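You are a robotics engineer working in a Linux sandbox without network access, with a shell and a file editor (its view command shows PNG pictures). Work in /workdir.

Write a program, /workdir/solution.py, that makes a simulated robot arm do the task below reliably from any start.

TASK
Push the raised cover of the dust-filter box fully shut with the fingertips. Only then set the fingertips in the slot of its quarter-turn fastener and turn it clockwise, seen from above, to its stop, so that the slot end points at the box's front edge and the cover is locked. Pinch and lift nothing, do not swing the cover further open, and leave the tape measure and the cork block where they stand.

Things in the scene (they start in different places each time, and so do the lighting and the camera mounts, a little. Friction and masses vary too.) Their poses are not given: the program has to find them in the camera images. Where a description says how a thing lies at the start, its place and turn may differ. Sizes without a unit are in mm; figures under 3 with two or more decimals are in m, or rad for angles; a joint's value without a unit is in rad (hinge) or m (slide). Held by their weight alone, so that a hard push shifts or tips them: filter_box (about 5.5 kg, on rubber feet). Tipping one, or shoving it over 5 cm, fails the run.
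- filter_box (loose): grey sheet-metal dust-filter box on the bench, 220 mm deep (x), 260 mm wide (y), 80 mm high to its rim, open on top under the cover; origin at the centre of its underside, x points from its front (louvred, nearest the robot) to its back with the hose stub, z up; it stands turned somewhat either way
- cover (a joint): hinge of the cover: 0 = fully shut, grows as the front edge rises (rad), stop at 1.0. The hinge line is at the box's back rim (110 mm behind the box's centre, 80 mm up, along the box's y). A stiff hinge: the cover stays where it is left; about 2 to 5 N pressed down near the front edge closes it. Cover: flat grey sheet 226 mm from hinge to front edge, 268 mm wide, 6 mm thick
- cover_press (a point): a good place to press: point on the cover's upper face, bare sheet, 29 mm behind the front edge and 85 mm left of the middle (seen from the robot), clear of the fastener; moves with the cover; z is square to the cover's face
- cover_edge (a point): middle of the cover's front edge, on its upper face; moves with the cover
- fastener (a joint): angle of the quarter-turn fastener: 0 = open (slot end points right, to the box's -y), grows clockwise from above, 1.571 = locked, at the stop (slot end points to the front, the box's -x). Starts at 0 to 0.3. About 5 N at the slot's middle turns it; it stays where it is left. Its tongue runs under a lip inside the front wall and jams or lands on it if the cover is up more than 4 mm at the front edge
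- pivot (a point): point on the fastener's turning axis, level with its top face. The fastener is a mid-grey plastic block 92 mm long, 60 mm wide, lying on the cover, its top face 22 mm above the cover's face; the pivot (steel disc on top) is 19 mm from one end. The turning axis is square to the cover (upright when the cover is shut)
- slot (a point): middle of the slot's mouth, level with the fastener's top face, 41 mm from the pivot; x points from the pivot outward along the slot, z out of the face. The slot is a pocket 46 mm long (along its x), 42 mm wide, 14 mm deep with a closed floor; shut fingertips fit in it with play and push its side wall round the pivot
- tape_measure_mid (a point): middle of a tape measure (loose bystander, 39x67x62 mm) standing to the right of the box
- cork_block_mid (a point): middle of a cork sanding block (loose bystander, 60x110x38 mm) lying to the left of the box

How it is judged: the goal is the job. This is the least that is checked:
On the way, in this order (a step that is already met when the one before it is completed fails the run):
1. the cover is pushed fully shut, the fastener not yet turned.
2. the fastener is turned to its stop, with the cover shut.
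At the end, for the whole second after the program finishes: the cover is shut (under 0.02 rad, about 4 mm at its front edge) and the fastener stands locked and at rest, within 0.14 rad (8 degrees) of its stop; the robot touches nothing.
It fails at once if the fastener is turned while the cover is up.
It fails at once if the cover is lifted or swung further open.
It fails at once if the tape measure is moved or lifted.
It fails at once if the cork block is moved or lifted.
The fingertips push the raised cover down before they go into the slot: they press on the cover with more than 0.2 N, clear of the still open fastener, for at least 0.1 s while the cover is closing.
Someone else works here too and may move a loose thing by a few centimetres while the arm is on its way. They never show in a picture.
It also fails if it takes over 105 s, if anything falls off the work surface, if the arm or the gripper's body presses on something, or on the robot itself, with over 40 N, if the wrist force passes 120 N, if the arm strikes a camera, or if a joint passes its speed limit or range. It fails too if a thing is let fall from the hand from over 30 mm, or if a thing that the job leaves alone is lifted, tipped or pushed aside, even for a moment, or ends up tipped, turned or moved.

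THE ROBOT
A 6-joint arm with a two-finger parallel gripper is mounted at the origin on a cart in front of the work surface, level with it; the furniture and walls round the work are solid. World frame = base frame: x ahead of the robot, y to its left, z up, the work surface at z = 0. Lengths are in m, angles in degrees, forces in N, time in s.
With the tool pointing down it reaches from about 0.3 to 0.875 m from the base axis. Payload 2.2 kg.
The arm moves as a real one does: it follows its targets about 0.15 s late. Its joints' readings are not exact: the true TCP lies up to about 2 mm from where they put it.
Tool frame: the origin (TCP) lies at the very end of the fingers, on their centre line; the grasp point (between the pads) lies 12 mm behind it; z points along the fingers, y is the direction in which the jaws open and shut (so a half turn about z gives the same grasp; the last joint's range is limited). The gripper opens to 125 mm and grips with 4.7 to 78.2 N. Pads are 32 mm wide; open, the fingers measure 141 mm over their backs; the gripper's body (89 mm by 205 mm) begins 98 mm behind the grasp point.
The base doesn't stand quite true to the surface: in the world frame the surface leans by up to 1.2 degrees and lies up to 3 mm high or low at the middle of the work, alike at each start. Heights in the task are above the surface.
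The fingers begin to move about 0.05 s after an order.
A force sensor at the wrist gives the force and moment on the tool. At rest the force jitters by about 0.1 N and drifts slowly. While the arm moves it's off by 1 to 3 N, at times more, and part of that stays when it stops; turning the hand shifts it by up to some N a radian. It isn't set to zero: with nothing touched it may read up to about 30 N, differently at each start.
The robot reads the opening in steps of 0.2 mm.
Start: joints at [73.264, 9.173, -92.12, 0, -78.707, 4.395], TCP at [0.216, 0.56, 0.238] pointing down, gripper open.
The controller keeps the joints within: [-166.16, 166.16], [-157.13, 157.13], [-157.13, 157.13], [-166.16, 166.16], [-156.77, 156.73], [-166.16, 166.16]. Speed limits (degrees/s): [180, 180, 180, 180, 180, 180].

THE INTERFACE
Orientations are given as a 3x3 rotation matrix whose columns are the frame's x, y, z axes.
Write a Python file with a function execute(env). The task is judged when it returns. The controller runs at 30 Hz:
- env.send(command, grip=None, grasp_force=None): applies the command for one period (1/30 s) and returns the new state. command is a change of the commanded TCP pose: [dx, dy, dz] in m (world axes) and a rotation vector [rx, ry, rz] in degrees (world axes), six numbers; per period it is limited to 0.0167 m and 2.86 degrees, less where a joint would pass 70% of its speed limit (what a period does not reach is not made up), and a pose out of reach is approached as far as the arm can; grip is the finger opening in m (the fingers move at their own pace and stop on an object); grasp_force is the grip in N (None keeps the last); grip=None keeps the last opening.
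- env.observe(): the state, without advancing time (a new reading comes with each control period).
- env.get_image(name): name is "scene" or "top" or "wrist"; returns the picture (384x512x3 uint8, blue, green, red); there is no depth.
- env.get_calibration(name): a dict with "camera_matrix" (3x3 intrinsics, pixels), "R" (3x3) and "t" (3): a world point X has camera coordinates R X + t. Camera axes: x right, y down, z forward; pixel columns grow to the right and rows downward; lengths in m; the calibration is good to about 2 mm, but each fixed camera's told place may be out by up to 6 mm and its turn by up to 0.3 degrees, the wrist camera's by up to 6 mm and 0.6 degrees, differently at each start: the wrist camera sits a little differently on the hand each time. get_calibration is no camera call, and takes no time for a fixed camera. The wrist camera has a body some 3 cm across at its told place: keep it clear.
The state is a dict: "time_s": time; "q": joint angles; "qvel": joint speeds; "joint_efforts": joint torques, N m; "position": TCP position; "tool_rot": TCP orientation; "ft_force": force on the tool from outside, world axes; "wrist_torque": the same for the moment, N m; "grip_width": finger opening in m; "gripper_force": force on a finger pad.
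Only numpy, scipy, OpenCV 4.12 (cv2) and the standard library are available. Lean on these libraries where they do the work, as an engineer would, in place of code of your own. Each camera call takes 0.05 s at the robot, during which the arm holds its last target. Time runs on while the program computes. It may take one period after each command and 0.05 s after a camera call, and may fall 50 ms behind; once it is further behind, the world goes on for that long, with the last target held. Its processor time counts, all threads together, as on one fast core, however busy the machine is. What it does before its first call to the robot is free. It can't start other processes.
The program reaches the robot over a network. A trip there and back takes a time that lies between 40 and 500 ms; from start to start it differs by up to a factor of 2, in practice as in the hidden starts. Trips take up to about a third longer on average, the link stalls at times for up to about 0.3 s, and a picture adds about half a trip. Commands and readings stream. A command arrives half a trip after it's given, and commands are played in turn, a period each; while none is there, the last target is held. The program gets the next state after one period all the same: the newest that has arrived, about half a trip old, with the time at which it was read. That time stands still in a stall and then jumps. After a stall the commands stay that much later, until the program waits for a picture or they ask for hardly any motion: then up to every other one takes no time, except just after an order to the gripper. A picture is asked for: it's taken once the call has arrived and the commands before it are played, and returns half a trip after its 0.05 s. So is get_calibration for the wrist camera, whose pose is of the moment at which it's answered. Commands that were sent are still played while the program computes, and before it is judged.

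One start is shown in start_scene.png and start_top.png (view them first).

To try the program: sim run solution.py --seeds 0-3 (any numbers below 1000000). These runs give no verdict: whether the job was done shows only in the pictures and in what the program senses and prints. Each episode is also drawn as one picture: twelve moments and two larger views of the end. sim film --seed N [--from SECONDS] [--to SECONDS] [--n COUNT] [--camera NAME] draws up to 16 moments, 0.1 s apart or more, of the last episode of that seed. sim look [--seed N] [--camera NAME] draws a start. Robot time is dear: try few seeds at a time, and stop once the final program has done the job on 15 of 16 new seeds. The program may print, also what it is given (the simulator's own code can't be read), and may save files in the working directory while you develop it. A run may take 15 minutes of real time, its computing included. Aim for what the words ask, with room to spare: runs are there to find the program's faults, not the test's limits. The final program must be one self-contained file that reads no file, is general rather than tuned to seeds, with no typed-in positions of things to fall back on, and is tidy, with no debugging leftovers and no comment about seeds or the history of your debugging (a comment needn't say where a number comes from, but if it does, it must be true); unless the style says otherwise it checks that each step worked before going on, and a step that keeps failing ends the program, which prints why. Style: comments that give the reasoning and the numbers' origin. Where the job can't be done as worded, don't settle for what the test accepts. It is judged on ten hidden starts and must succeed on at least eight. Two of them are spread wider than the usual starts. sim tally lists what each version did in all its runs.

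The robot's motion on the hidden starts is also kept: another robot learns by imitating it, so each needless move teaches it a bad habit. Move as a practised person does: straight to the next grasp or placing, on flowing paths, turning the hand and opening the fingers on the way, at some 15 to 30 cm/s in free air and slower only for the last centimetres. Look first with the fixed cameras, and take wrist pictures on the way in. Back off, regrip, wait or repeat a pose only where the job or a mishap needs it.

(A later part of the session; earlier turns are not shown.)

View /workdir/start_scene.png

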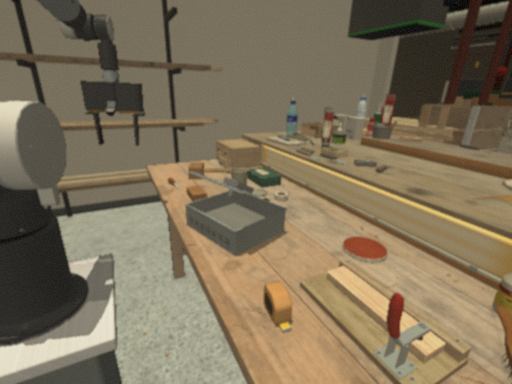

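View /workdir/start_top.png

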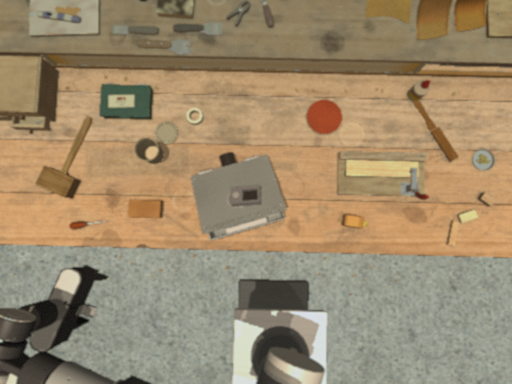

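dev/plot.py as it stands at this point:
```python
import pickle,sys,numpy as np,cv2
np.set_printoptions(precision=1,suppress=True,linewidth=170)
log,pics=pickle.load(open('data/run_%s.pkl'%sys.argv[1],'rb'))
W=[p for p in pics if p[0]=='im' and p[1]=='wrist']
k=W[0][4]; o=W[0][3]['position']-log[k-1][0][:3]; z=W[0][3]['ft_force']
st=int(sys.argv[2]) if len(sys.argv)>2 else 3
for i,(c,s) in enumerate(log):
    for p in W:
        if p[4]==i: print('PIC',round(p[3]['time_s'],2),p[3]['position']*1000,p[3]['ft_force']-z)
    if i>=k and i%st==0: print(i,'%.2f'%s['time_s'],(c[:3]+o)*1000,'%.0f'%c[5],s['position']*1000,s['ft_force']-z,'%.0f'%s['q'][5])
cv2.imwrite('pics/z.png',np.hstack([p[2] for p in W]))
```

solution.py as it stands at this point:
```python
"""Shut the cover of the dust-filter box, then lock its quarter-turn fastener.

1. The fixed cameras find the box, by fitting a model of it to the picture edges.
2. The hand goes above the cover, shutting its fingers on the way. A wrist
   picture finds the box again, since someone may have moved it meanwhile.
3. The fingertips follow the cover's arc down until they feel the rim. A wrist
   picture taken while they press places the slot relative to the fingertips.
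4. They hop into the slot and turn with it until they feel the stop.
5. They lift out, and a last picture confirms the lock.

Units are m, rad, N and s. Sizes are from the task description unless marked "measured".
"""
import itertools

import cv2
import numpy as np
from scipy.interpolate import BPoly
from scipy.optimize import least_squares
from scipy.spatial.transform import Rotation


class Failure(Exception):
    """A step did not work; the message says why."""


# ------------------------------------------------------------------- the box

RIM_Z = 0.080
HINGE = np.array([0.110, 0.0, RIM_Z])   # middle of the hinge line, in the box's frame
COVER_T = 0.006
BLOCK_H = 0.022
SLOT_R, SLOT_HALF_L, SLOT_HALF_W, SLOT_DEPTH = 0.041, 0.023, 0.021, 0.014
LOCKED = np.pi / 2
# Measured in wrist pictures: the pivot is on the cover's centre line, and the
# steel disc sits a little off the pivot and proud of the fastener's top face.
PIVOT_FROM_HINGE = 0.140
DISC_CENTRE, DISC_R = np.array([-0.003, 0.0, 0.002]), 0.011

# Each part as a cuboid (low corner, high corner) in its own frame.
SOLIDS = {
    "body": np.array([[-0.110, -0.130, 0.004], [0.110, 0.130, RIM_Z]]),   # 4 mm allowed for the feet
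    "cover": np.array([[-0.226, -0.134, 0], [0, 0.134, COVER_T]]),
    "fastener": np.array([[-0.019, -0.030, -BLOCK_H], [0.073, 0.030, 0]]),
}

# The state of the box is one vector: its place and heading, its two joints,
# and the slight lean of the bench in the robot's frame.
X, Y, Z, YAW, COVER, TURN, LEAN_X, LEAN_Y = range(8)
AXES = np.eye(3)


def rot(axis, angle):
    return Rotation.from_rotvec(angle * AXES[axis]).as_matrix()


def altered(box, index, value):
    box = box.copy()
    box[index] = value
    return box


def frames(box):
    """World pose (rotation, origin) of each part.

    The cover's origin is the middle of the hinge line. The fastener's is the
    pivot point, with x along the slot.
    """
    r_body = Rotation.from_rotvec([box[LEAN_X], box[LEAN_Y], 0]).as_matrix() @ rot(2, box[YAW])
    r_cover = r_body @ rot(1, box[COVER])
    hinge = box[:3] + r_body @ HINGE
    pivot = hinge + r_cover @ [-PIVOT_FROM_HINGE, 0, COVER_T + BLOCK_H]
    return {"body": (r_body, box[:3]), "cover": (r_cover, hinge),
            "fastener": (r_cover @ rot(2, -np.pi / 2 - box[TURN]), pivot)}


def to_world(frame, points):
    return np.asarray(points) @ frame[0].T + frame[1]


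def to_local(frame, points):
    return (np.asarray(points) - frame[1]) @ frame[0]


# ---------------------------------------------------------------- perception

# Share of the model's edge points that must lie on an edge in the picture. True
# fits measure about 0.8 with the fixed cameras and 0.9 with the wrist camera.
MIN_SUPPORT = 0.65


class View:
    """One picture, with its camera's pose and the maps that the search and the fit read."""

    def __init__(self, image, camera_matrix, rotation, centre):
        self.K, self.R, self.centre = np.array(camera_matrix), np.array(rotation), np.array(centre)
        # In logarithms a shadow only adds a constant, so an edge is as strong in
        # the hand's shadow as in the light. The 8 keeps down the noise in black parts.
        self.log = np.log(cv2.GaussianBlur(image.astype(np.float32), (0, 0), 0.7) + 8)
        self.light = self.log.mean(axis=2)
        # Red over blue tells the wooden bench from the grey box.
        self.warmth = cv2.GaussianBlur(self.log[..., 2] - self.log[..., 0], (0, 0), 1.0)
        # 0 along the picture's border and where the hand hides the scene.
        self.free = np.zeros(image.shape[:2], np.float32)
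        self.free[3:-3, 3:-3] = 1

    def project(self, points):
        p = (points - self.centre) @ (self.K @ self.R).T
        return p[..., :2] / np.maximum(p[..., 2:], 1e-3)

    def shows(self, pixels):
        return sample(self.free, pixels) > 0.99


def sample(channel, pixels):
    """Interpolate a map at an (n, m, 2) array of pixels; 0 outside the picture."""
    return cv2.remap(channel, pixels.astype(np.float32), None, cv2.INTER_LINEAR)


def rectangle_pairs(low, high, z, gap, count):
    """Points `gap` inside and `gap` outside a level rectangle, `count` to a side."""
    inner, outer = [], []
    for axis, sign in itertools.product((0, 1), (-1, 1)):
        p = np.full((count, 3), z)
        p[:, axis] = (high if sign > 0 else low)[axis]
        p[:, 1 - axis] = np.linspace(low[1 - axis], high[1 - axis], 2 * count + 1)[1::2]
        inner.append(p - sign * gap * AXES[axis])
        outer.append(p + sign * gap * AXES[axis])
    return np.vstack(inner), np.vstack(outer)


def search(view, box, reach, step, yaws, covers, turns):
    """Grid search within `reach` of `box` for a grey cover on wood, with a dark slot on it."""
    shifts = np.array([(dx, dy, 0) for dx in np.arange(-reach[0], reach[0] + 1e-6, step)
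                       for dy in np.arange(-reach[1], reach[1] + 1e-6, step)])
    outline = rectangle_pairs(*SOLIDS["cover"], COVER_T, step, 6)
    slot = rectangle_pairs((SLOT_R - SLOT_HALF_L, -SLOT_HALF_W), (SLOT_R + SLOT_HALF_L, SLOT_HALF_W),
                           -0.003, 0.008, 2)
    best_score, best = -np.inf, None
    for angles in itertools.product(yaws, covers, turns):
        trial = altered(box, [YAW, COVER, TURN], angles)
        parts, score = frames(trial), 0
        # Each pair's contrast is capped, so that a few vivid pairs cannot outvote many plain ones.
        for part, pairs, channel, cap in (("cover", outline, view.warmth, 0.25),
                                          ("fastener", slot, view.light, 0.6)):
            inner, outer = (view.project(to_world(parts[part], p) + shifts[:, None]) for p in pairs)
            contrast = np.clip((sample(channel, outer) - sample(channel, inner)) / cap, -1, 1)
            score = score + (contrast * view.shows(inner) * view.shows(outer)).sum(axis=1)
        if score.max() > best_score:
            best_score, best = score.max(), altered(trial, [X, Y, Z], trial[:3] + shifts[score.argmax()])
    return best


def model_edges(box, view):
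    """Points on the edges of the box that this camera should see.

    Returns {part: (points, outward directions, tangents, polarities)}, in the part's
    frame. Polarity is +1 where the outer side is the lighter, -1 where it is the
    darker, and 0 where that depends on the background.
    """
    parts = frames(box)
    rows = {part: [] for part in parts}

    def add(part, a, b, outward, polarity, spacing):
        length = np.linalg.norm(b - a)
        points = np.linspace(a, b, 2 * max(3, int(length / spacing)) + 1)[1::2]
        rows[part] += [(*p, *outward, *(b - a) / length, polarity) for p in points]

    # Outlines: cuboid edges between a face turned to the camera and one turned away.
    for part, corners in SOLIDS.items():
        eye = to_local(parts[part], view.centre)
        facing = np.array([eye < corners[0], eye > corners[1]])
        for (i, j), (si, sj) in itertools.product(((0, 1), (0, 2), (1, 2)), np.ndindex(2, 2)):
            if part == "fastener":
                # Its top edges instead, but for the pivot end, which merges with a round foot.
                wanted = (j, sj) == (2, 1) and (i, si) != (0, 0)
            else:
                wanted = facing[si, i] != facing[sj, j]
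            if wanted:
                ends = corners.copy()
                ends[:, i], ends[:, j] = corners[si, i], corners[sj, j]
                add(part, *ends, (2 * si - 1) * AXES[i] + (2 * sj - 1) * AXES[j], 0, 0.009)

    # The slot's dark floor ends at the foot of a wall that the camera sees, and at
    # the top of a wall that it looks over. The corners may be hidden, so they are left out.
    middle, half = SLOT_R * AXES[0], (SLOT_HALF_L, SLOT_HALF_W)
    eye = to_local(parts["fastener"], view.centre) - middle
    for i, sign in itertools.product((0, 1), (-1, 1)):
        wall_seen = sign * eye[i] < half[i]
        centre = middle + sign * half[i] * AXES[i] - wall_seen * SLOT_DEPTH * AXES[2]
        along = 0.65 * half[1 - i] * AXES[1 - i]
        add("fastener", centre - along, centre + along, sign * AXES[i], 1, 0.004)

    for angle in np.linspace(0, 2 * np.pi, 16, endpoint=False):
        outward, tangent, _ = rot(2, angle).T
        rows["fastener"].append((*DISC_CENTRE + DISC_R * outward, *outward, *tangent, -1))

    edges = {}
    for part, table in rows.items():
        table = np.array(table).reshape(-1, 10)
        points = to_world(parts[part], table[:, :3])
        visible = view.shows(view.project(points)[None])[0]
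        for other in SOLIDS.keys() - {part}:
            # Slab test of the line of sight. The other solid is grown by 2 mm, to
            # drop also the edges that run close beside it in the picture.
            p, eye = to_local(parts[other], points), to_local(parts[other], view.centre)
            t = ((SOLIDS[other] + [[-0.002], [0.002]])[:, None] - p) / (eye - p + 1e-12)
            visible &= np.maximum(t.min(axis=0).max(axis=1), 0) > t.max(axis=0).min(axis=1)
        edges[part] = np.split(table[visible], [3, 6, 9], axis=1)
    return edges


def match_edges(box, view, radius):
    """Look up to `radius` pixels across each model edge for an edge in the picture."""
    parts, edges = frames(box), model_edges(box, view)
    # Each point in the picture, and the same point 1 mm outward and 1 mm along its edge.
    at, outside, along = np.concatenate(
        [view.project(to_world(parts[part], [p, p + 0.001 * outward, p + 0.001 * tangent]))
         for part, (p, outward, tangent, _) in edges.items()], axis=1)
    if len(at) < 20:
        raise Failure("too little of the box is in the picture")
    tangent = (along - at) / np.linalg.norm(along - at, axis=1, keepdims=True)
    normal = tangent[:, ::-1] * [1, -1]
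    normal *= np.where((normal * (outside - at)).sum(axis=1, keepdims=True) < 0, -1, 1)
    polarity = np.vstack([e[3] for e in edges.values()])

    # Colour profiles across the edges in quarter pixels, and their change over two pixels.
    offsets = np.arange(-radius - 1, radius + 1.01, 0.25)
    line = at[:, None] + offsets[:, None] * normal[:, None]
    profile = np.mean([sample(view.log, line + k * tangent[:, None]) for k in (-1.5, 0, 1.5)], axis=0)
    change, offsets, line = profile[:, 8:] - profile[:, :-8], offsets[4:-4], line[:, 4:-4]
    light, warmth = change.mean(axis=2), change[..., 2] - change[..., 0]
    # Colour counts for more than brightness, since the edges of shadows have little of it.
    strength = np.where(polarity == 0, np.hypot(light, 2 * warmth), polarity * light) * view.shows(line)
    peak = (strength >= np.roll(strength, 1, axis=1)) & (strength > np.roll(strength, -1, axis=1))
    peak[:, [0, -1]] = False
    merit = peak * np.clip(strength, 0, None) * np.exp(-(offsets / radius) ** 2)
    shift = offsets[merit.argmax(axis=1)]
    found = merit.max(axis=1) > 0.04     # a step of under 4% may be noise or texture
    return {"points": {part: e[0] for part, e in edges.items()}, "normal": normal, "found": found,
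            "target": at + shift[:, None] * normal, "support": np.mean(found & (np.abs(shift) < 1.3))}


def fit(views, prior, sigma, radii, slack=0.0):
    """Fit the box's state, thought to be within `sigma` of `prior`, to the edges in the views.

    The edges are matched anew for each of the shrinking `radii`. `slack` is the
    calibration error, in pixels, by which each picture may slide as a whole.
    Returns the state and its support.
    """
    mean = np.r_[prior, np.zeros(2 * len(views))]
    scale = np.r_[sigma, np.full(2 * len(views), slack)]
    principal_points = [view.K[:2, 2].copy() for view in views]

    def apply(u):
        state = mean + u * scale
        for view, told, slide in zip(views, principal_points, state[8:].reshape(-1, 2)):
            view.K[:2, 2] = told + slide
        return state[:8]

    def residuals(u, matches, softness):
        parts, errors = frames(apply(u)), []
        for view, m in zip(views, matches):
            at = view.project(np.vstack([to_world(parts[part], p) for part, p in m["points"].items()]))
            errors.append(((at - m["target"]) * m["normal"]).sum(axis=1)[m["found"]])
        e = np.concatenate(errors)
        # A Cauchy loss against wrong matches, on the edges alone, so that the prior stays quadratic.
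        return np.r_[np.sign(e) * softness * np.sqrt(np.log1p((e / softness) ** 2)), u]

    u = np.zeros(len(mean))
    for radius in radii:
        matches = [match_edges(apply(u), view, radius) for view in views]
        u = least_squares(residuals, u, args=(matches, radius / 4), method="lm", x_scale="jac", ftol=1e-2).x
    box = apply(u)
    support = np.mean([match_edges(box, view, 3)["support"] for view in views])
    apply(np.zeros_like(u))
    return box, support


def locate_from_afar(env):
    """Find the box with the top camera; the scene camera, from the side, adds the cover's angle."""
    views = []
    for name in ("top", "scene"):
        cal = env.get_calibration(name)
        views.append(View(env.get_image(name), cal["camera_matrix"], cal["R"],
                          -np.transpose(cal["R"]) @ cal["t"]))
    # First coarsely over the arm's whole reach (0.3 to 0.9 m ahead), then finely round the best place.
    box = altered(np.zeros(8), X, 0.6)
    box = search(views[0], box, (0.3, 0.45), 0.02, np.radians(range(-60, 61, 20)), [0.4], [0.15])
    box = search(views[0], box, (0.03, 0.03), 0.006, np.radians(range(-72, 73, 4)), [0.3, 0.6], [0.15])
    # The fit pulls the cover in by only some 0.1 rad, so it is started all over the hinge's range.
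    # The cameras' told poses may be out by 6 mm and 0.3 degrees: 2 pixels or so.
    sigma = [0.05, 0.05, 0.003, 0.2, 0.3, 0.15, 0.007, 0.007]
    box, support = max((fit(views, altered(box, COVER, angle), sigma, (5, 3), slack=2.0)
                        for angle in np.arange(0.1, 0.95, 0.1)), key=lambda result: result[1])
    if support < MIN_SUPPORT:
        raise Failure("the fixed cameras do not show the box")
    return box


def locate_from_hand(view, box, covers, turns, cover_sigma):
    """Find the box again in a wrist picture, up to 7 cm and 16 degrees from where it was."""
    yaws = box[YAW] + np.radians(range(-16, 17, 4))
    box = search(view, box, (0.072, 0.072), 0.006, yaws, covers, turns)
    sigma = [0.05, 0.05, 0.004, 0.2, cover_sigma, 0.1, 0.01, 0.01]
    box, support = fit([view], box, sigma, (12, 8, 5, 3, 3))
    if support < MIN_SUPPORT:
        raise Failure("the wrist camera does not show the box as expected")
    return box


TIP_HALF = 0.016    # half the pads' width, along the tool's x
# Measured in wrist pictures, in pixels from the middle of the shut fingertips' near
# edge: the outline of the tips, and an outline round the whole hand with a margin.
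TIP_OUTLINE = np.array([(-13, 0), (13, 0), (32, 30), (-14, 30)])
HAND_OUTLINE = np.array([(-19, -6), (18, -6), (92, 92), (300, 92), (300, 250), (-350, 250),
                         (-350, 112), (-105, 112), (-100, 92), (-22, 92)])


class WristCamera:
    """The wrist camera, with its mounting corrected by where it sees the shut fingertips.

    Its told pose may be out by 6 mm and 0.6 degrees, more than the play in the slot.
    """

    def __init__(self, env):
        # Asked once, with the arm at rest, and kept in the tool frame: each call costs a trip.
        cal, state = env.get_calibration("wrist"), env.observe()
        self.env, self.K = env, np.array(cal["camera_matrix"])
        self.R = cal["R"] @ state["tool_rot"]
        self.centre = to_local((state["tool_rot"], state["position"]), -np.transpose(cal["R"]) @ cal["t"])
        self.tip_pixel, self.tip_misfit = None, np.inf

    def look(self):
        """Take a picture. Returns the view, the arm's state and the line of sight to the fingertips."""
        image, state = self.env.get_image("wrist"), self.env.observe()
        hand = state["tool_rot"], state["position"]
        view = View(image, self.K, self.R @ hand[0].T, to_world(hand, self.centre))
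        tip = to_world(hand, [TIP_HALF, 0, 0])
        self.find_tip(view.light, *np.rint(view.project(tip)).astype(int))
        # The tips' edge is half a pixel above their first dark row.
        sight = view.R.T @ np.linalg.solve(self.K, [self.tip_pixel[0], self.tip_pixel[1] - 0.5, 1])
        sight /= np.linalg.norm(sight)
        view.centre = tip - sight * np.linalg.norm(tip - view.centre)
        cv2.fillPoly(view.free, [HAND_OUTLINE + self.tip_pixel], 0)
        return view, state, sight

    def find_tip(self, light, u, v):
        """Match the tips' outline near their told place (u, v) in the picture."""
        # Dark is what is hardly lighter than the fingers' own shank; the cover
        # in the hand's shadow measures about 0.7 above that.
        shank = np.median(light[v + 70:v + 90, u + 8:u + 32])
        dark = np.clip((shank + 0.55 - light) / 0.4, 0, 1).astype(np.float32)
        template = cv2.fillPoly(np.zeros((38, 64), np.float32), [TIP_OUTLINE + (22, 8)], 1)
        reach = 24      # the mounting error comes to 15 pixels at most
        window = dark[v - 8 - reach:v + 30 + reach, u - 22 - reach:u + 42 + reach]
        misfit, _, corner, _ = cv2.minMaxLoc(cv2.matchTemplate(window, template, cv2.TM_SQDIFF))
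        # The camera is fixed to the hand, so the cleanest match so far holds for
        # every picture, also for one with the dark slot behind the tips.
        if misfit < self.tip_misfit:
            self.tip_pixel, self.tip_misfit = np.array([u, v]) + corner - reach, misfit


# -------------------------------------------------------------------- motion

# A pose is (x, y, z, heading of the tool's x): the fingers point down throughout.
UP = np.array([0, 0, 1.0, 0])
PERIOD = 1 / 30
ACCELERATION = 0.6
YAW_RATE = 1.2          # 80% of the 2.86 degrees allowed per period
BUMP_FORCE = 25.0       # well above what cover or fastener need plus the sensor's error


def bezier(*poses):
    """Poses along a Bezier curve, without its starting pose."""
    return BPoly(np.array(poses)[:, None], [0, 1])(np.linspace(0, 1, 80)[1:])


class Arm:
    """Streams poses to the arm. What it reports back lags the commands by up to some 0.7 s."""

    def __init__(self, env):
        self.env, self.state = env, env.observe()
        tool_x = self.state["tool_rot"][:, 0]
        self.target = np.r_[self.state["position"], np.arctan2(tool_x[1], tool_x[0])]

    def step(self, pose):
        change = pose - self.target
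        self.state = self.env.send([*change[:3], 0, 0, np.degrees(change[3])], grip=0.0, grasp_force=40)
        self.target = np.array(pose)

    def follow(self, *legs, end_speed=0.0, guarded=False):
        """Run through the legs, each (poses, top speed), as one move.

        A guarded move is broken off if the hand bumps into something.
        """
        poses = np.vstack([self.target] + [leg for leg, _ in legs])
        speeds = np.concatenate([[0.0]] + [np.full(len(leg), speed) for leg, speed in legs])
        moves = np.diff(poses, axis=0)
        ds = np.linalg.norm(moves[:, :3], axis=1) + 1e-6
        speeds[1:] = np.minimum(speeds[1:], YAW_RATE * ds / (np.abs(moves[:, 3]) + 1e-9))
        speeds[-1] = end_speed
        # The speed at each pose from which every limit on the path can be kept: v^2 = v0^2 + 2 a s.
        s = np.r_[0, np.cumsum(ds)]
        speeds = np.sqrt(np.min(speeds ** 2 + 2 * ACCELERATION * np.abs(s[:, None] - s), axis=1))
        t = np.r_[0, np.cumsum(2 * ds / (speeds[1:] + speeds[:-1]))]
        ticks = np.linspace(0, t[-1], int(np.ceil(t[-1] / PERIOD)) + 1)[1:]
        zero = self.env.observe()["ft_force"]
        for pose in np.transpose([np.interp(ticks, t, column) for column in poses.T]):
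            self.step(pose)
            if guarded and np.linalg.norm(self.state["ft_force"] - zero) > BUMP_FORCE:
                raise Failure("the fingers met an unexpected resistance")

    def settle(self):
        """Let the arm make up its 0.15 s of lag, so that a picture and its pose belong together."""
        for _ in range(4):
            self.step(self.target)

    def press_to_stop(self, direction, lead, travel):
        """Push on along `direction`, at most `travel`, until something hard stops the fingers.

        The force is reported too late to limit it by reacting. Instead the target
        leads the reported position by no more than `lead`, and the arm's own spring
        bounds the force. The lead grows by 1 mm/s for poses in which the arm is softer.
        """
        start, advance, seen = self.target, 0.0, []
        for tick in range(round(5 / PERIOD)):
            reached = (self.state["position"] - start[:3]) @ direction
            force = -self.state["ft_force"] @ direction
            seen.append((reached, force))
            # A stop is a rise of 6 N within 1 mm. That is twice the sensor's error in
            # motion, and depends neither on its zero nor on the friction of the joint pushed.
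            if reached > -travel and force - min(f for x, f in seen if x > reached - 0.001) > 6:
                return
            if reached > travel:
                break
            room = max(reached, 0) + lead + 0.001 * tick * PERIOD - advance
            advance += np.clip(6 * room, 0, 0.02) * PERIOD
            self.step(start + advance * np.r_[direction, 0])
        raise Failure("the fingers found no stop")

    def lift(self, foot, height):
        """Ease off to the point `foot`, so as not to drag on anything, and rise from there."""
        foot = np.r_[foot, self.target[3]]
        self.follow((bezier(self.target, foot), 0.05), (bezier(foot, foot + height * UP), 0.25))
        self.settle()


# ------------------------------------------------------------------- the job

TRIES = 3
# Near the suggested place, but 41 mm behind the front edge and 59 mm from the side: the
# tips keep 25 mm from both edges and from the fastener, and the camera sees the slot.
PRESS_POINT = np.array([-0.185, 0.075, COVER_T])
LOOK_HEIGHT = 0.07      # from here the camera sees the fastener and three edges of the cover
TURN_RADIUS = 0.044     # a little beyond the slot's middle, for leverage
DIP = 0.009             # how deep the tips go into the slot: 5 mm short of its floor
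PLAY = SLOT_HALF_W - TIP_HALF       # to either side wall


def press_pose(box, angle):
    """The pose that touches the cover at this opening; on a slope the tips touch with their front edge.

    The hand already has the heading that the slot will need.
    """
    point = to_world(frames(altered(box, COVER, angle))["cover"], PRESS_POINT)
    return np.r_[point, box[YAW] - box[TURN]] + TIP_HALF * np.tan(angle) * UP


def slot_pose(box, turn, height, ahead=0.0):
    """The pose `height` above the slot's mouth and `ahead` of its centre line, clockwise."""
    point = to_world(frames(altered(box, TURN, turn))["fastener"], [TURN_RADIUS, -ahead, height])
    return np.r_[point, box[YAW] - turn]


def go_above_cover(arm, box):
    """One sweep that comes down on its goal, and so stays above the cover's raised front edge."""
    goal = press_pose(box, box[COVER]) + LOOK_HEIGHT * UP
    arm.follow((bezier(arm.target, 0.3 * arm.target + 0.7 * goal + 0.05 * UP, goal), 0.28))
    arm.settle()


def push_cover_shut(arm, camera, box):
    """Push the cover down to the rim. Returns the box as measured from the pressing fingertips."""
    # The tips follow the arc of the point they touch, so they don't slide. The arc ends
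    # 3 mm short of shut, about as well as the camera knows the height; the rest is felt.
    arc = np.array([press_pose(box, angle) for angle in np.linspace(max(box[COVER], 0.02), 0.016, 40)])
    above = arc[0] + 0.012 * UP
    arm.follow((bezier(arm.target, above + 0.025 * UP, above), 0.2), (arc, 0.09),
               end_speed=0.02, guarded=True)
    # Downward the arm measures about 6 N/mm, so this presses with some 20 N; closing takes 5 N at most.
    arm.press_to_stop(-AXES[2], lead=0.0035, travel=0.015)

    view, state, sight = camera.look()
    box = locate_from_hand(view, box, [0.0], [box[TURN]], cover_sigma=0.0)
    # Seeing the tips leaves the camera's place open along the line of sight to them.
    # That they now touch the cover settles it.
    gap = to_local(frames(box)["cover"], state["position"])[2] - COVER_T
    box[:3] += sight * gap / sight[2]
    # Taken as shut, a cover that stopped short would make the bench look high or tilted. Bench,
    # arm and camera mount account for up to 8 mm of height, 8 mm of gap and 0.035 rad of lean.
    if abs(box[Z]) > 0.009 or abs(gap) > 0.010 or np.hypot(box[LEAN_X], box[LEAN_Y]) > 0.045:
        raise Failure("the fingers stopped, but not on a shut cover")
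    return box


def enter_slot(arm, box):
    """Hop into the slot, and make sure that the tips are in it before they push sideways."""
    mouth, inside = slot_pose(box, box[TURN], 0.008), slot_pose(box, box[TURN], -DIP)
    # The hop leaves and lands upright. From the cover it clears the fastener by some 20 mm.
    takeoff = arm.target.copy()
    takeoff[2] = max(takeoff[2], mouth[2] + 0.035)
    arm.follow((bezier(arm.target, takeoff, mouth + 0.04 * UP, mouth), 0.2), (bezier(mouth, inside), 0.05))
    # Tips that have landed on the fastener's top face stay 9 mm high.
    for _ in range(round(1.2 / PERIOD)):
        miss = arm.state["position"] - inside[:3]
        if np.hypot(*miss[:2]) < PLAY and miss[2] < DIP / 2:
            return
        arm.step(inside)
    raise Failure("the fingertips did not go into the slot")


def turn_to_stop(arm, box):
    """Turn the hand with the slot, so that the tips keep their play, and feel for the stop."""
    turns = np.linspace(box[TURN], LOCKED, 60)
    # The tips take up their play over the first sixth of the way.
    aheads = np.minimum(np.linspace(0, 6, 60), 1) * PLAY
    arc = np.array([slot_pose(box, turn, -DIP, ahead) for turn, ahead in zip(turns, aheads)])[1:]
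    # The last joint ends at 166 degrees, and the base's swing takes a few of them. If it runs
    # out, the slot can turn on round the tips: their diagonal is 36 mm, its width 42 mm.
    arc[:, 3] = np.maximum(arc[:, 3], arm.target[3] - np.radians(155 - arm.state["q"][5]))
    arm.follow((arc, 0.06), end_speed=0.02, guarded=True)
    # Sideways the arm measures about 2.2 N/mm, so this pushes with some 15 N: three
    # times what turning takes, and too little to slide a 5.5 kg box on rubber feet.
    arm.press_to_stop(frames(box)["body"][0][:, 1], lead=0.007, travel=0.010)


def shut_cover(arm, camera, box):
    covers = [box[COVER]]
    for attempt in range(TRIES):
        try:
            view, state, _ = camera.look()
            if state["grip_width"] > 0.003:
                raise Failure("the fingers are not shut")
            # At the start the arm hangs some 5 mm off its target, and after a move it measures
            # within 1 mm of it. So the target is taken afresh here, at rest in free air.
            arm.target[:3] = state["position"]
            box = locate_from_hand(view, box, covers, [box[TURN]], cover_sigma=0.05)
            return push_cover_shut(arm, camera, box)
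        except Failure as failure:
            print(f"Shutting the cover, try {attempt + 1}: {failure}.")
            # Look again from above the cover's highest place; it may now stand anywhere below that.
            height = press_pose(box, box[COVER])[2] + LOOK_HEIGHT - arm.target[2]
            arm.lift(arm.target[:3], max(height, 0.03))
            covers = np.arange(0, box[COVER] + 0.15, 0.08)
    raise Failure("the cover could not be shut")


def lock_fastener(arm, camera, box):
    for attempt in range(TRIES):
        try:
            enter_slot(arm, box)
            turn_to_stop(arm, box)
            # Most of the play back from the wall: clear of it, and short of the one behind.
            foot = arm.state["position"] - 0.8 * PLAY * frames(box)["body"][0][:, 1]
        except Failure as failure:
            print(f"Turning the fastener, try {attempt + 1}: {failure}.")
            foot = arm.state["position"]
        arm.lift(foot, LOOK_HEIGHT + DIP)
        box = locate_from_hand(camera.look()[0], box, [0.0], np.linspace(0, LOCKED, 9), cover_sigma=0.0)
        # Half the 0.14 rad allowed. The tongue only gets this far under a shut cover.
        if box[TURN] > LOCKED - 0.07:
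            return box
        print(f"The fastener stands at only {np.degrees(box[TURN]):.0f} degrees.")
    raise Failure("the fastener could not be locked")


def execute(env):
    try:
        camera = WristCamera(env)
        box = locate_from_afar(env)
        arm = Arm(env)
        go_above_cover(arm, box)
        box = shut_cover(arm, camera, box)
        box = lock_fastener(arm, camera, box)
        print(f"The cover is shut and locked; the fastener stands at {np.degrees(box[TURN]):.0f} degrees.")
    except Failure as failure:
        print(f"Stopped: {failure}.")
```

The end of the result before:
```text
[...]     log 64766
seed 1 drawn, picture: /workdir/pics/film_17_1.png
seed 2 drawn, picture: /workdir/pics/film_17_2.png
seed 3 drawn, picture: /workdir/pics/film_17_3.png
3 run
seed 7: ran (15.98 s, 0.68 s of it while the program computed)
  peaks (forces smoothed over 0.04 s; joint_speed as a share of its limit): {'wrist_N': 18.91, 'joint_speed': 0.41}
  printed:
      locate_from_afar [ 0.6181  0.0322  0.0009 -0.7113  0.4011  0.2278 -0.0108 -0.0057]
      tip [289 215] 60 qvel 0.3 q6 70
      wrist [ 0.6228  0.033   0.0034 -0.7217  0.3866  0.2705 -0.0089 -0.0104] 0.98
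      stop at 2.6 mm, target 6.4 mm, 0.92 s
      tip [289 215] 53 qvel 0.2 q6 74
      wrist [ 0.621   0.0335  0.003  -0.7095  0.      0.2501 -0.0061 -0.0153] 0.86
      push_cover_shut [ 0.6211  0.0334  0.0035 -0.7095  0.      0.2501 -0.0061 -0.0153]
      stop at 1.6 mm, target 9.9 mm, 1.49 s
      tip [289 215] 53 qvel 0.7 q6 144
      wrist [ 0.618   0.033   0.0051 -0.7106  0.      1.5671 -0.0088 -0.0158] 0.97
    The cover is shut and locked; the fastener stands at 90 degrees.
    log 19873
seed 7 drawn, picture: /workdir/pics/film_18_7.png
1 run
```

```bash
cd /workdir; python3 - <<'E'
s=open('solution.py').read()
s=s.replace('''TIP_HALF = 0.016    # half the pads' width, along the tool's x
''','''# Half the fingers' width along the tool's x. They taper: measured in wrist pictures
# at their very end, and by touch where they meet the slot's wall.
TIP_EDGE, TIP_HALF = 0.0135, 0.015
''').replace("[TIP_HALF, 0, 0]","[TIP_EDGE, 0, 0]").replace("+ TIP_HALF * np.tan","+ TIP_EDGE * np.tan")
open('solution.py','w').write(s)
E
cat > dev/off.py <<'E'
import sys,pickle,glob,time; sys.path.insert(0,'.')
from solution import *
import solution as S
np.set_printoptions(precision=4,suppress=True,linewidth=150)
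class Env:
    def __init__(s,pics): s.p=pics; s.i=0; s.st=None
    def get_calibration(s,n):
        p=[p for p in s.p if p[:2]==('cal',n)][0]; s.st=p[3]; return p[2]
    def get_image(s,n):
        p=[p for p in s.p if p[:2]==('im',n)][s.i if n=='wrist' else 0]; s.i+=n=='wrist'; s.st=p[3]; return p[2]
    def observe(s): return s.st
rng=np.random.default_rng(0);L=[]
for f in sorted(glob.glob('data/run_*')):
    e=Env(pickle.load(open(f,'rb'))[1]); c=WristCamera(e); b0=locate_from_afar(e)
    v1,_,_=c.look(); b1=locate_from_hand(v1,b0,[b0[COVER]],[b0[TURN]],.05)
    v2,st,sight=c.look(); b2r=locate_from_hand(v2,b1,[0.],[b1[TURN]],0.); b2=b2r.copy()
    gap=to_local(frames(b2)["cover"],st["position"])[2]-COVER_T; b2[:3]+=sight*gap/sight[2]
    v3,_,s3=c.look(); b3=locate_from_hand(v3,b2,[0.],np.linspace(0,LOCKED,9),0.)
    p2,p3=frames(b2)['fastener'][1],frames(b3)['fastener'][1]; p3=p3+s3*(p2[2]-p3[2])/s3[2]
    bad=[0,0]
    for k,(v,b,cs) in enumerate(((v1,b1,.05),(v2,b2r,0.))):
      for i in range(15):
        p=b+np.r_[rng.uniform(-.06,.06,2),rng.normal()*.002,rng.uniform(-.22,.22),rng.normal()*.03*(k==0),rng.normal()*(.06,.02)[k],0,0]
        try: r=locate_from_hand(v,p,[p[COVER]],[p[TURN]],cs); d=np.linalg.norm(slot_pose(r,r[TURN],0)[:2]-slot_pose(b,b[TURN],0)[:2])
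        except Failure: d=1
        if d>.003: bad[k]+=1; print('    ',k,d,p-b)
    print(f,'pivot diff mm',((p2-p3)@rot(2,b2[YAW])*1000).round(1),'gap',round(gap*1000,1),'bad',bad)
    if len(L)<6:
      row=[]
      for v,b in ((v1,b1),(v2,b2r),(v3,b3)):
        im=(np.exp(v.log)-8).clip(0,255).astype(np.uint8);im[v.free==0,2]+=30;m=match_edges(b,v,3)
        for p,fo in zip(m['target'],m['found']): cv2.circle(im,tuple(np.rint(p).astype(int).tolist()),1,(0,255,0) if fo else (0,0,255),-1)
        row.append(im)
      L.append(np.hstack(row))
cv2.imwrite('pics/z.png',np.vstack(L[:4]))
E
OMP_NUM_THREADS=1 python3 dev/off.py; python3 dev/plot.py 85966 4 | sed -n '20,200p'; OMP_NUM_THREADS=1 python3 dev/off.py >/dev/null
```

View /workdir/pics/z.png

```text
     1 0.004100403174385846 [-0.0582  0.0436 -0.0009  0.2012  0.      0.0206  0.      0.    ]
     1 0.004099393048935839 [ 0.0468  0.0387 -0.0027 -0.1178  0.      0.0198  0.      0.    ]
     1 0.004137684353340983 [-0.0281  0.0047  0.0017  0.1896  0.      0.0124  0.      0.    ]
     1 0.004116567481374163 [ 0.0137 -0.0566 -0.0012 -0.213   0.      0.004   0.      0.    ]
     1 0.004148261852946561 [ 0.0515 -0.0521  0.0028 -0.1907  0.      0.0233  0.      0.    ]
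     1 0.004155762759009643 [ 0.0559  0.0075  0.0002 -0.1137  0.     -0.0154  0.      0.    ]
     1 0.004122968354772107 [-0.0451 -0.0254  0.0005  0.0238  0.     -0.0209  0.      0.    ]
     1 0.004131716363958912 [-0.0254 -0.0105  0.0026  0.0557  0.      0.028   0.      0.    ]
     1 0.0041584332944654 [ 0.0063  0.0113  0.0025 -0.156   0.      0.0074  0.      0.    ]
     1 0.004116553596873523 [-0.0548  0.0387 -0.0007  0.1451  0.     -0.0161  0.      0.    ]
     1 0.004110954175218203 [ 0.0438 -0.0529 -0.0002 -0.0309  0.      0.0103  0.      0.    ]
     1 0.0041367636544266595 [-0.0187  0.0594  0.0018 -0.1396  0.      0.0183  0.      0.    ]
     1 0.004121314136437124 [ 0.0201  0.055  -0.0003  0.1092  0.     -0.0387  0.      0.    ]
data/run_19873.pkl pivot diff mm [-0.3 -0.4  0. ] gap -0.1 bad [0, 13]
     1 0.010122197458914437 [ 0.0235 -0.0206  0.0014  0.0769  0.     -0.022   0.      0.    ]
data/run_211.pkl pivot diff mm [-0.  -1.7  0. ] gap 0.5 bad [0, 1]
     1 1 [ 0.007  -0.0135 -0.0078 -0.0866  0.      0.0353  0.      0.    ]
data/run_59837.pkl pivot diff mm [0.4 1.2 0. ] gap 3.0 bad [0, 1]
data/run_64766.pkl pivot diff mm [-0.3 -1.6  0. ] gap -1.3 bad [0, 0]
     0 0.005631776783172806 [ 0.0503 -0.0252 -0.0014 -0.1805  0.0226 -0.0238  0.      0.    ]
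data/run_85966.pkl pivot diff mm [ 0.8 -0.1  0. ] gap 0.7 bad [1, 0]
132 7.85 [439.3 262.2  80.6] -64 [439.6 261.7  84.8] [-3.1 -0.4 11.3] 32
PIC 8.84 [439.6 261.8  84.6] [-8.  -3.1 25.5]
136 8.97 [439.4 262.   85.7] -64 [439.6 261.8  84.6] [-8.2 -3.1 25.3] 32
140 9.11 [441.3 258.8 100.7] -64 [439.6 261.8  84.6] [-8.  -3.3 25.4] 32
144 9.28 [448.7 246.4 120.5] -64 [439.6 261.8  84.6] [-8.  -3.  25.4] 32
148 9.42 [460.1 227.  133.9] -64 [439.6 261.8  84.6] [-8.1 -3.1 25.5] 32
152 9.55 [473.  205.2 140.2] -64 [439.6 261.7  84.6] [-7.8 -3.  24.8] 32
156 9.68 [486.4 182.7 140. ] -63 [439.  261.4  85.4] [ 0.9  0.5 -1.4] 31
160 9.82 [498.  162.9 131.4] -63 [439.2 259.4  94.7] [ 0.6  0.7 -0.1] 31
164 9.96 [502.2 155.9 118.7] -63 [446.7 250.1 114.3] [-1.3  1.1 -0.1] 30
168 10.07 [502.3 155.7 111.5] -63 [457.  235.4 128.8] [0.8 0.4 0.8] 27
172 10.20 [502.4 155.7 105. ] -63 [468.5 215.7 137.4] [-0.1  0.4  2.1] 25
176 10.34 [502.5 155.6  99.2] -63 [480.6 195.3 141.3] [ 0.6 -0.6  1. ] 22
180 10.47 [502.5 155.6  98.9] -63 [492.3 174.  137.9] [ 1.  -1.2  0.4] 19
184 10.56 [502.5 155.6  98.9] -63 [498.3 163.5 131.6] [ 0.1 -2.4 -0.9] 18
188 10.68 [502.5 155.6  98.9] -63 [503.  157.2 121.8] [ 0.1 -1.2  0.1] 17
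192 10.87 [502.5 155.6  98.9] -63 [502.4 155.9 112. ] [-1.   0.1 -0.1] 16
196 11.00 [502.5 155.6  98.9] -63 [503.6 156.4 107.9] [-0.  -0.6  0.6] 16
200 11.13 [501.8 155.6  98.9] -63 [502.5 155.8 101.1] [-0.1  0.2 -0.5] 16
204 11.27 [495.8 155.4  98.8] -69 [502.5 155.5  98.6] [-0.1 -0.1 -0.3] 16
208 11.43 [488.  156.3  98.7] -76 [503.  155.4  98.6] [ 0.1 -0.  -0.2] 16
212 11.56 [481.2 158.4  98.6] -85 [503.2 155.4  98.7] [ 0.1 -0.2  0.1] 16
216 11.69 [475.  161.5  98.5] -94 [503.2 155.3  98.7] [-0.1 -0.1 -0.1] 16
220 11.78 [469.4 165.5  98.4] -103 [502.9 155.2  98.5] [0.4 0.2 0.3] 17
224 11.91 [464.4 170.4  98.3] -112 [498.8 153.7  97.3] [-0.5  0.1  1. ] 20
228 12.08 [460.3 176.   98.2] -120 [492.3 153.7  97.8] [ 4.3 -1.4 -4.5] 29
232 12.22 [457.1 182.2  98.2] -129 [484.7 155.3  97.6] [ 2.6 -1.4 -1.4] 38
236 12.30 [455.  188.7  98.1] -138 [480.3 156.7  97.5] [ 1.9 -1.8 -1.7] 43
240 12.43 [453.9 194.6  98.1] -146 [473.9 159.8  97.4] [ 0.2 -2.6 -1.2] 53
244 12.57 [453.3 197.2  98. ] -146 [468.2 164.   97.3] [-0.8 -1.5  0.1] 63
248 12.70 [452.8 199.7  98. ] -146 [463.3 169.   97.2] [-2.6 -1.3  1.9] 72
252 12.84 [452.5 200.9  98. ] -146 [459.1 175.2  97. ] [-2.5  0.2  0.9] 83
256 13.01 [452.4 201.5  98. ] -146 [455.4 183.   96.9] [-3.6 -0.3  1.2] 95
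260 13.14 [452.3 201.8  98. ] -146 [453.6 188.6  96.7] [-2.3  2.9  2.6] 103
264 13.28 [452.2 202.   98. ] -146 [453.4 192.3  96.8] [-0.4  1.9  0.2] 105
268 13.42 [452.2 202.2  98. ] -146 [453.8 195.5  96.9] [ 0.7  0.6 -3. ] 106
272 13.52 [452.  203.1  98. ] -146 [453.9 196.1  96.9] [ 2.1 -2.8 -2.4] 106
276 13.65 [451.9 203.6  98. ] -146 [453.9 196.1  96.9] [ 2.6 -4.8 -2.1] 107
280 13.79 [452.6 200.9  97.7] -146 [453.9 196.2  96.9] [ 2.7 -5.8 -2. ] 107
284 13.94 [454.2 194.5  97.1] -146 [453.9 196.2  96.9] [ 2.7 -6.2 -1.9] 107
288 14.07 [454.7 192.3 103.5] -146 [453.9 196.2  96.9] [ 2.7 -6.3 -1.7] 107
292 14.17 [454.7 192.3 122.3] -146 [453.8 196.2  96.9] [ 2.9 -7.  -1.5] 107
296 14.30 [454.7 192.3 149. ] -146 [453.9 196.3  96.9] [ 3.1 -8.2 -1.4] 107
300 14.44 [454.7 192.3 167.6] -146 [453.9 196.3  96.9] [ 2.9 -8.9 -1.4] 107
304 14.57 [454.7 192.3 175.3] -146 [453.9 196.1  96.8] [-0.2 -2.4 -0.3] 106
308 14.72 [454.7 192.3 175.9] -146 [454.6 195.5  97.2] [-2.6  6.  -0.9] 106
```

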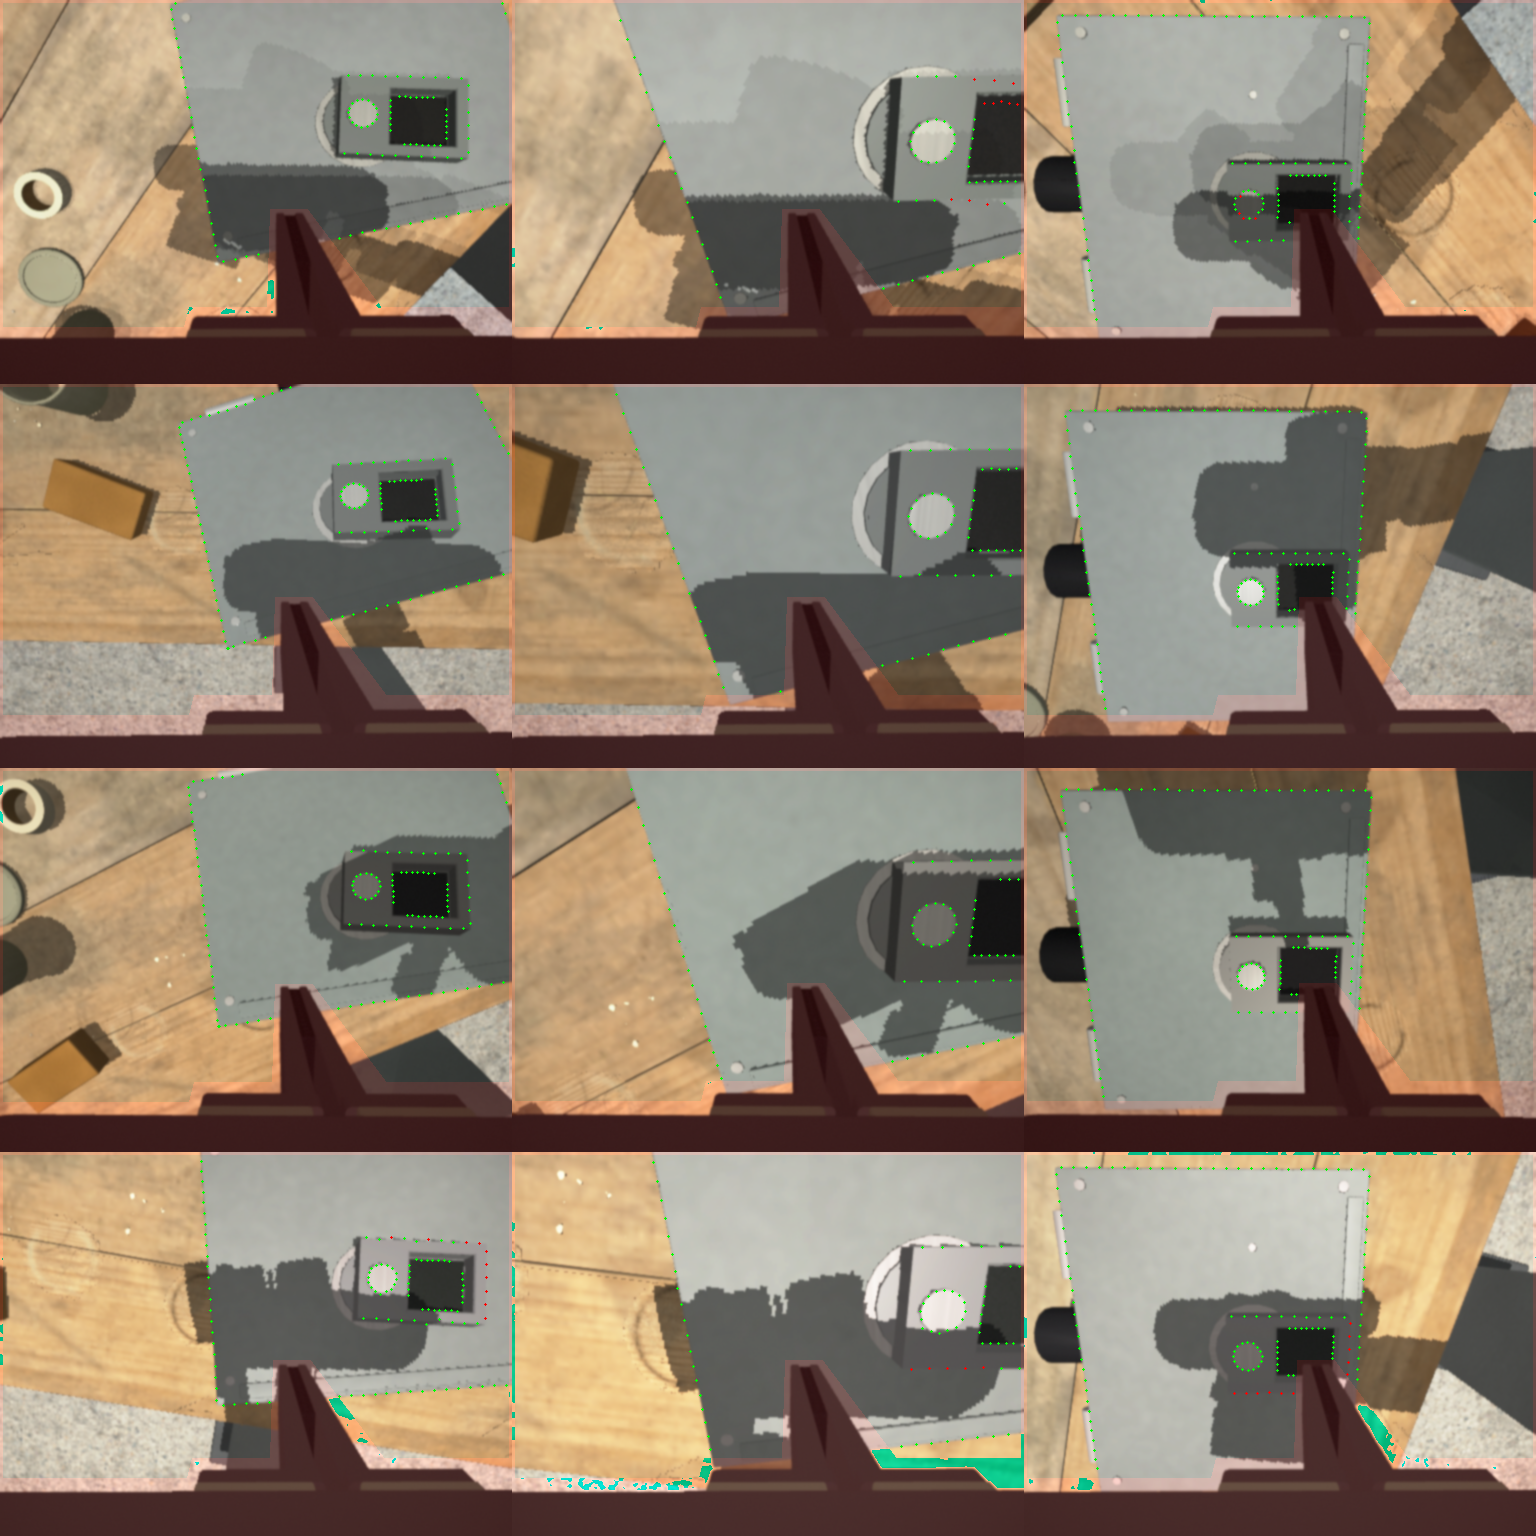

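```bash
cd /workdir; python3 - <<'E'
s=open('solution.py').read()
s=s.replace('''    box = search(view, box, (0.072, 0.072), 0.006, yaws, covers, turns)
    sigma = [0.05, 0.05, 0.004, 0.2, cover_sigma, 0.1, 0.01, 0.01]
    box, support = fit([view], box, sigma, (12, 8, 5, 3, 3))
''','''    found = search(view, box, (0.072, 0.072), 0.006, yaws, covers, turns)
    # This close, one step of the search is a dozen pixels, and the fit may catch a shadow or
    # the slot's rim for its floor. So it starts from several places and the best result wins.
    starts = [altered(box, [COVER, TURN], found[[COVER, TURN]]), found]
    starts += [altered(found, YAW, found[YAW] + turn) for turn in (-0.05, 0.05)]
    sigma = [0.05, 0.05, 0.004, 0.2, cover_sigma, 0.05, 0.01, 0.01]
    box, support = best_fit([view], starts, sigma, (20, 12, 8, 5, 3))
''')
s=s.replace('''def locate_from_afar(env):''','''def best_fit(views, starts, sigma, radii, slack=0.0):
    """The best supported of the fits from several starts."""
    best = None, 0.0
    for start in starts:
        # A start that shows too little of the box is merely a wrong one.
        with contextlib.suppress(Failure):
            best = max(best, fit(views, start, sigma, radii, slack), key=lambda result: result[1])
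    return best


def locate_from_afar(env):''').replace("import itertools","import contextlib\nimport itertools")
s=s.replace('''    box, support = max((fit(views, altered(box, COVER, angle), sigma, (5, 3), slack=2.0)
                        for angle in np.arange(0.1, 0.95, 0.1)), key=lambda result: result[1])
''','''    starts = [altered(box, COVER, angle) for angle in np.arange(0.1, 0.95, 0.1)]
    box, support = best_fit(views, starts, sigma, (5, 3), slack=2.0)
''')
s=s.replace('''    above = arc[0] + 0.012 * UP
''','''    above = arc[0] + 0.012 * UP
    unloaded = arm.env.observe()["ft_force"][2]
''').replace('''    view, state, sight = camera.look()
''','''    view, state, sight = camera.look()
    # Closing takes up to 6 N at this point, and the sensor may be 3 N off.
    if state["ft_force"][2] - unloaded < 10:
        raise Failure("the cover still gives way")
''').replace("so this presses with some 20 N; closing takes 5 N at most.","so this presses with 20 to 25 N.")
open('solution.py','w').write(s)
s=open('dev/off.py').read()
s=s.replace("b1=locate_from_hand(v1,b0,[b0[COVER]],[b0[TURN]],.05)","t=time.process_time();b1=locate_from_hand(v1,b0,[b0[COVER]],[b0[TURN]],.05);t=time.process_time()-t").replace("'bad',bad","'bad',bad,'t %.2f'%t,b2[[Z,YAW,TURN,LEAN_X,LEAN_Y]],b3[TURN].round(3)").replace("d>.003","d>.002").replace("im[v.free==0,2]+=30;","")
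open('dev/off.py','w').write(s)
E
OMP_NUM_THREADS=1 python3 dev/off.py
```

```text
data/run_19873.pkl pivot diff mm [ 0.1 -0.3  0. ] gap -0.3 bad [0, 0] t 0.19 [ 0.0033 -0.7096  0.2506 -0.0053 -0.0158] 1.567
data/run_211.pkl pivot diff mm [-0.  -1.7  0. ] gap 0.5 bad [0, 0] t 0.20 [ 0.0005  0.3035  0.2659  0.0025 -0.0143] 1.568
data/run_59837.pkl pivot diff mm [0.5 1.1 0. ] gap 3.0 bad [0, 0] t 0.18 [ 0.0035 -0.2786  0.2098 -0.0102 -0.0152] 1.573
data/run_64766.pkl pivot diff mm [-0.2 -1.7  0. ] gap -1.4 bad [0, 0] t 0.18 [ 0.0022  0.2559  0.1248 -0.0024 -0.0088] 1.571
data/run_85966.pkl pivot diff mm [ 0.7 -0.2  0. ] gap 0.6 bad [0, 0] t 0.20 [-0.0001  0.2209  0.1177 -0.0043 -0.0127] 1.563
```

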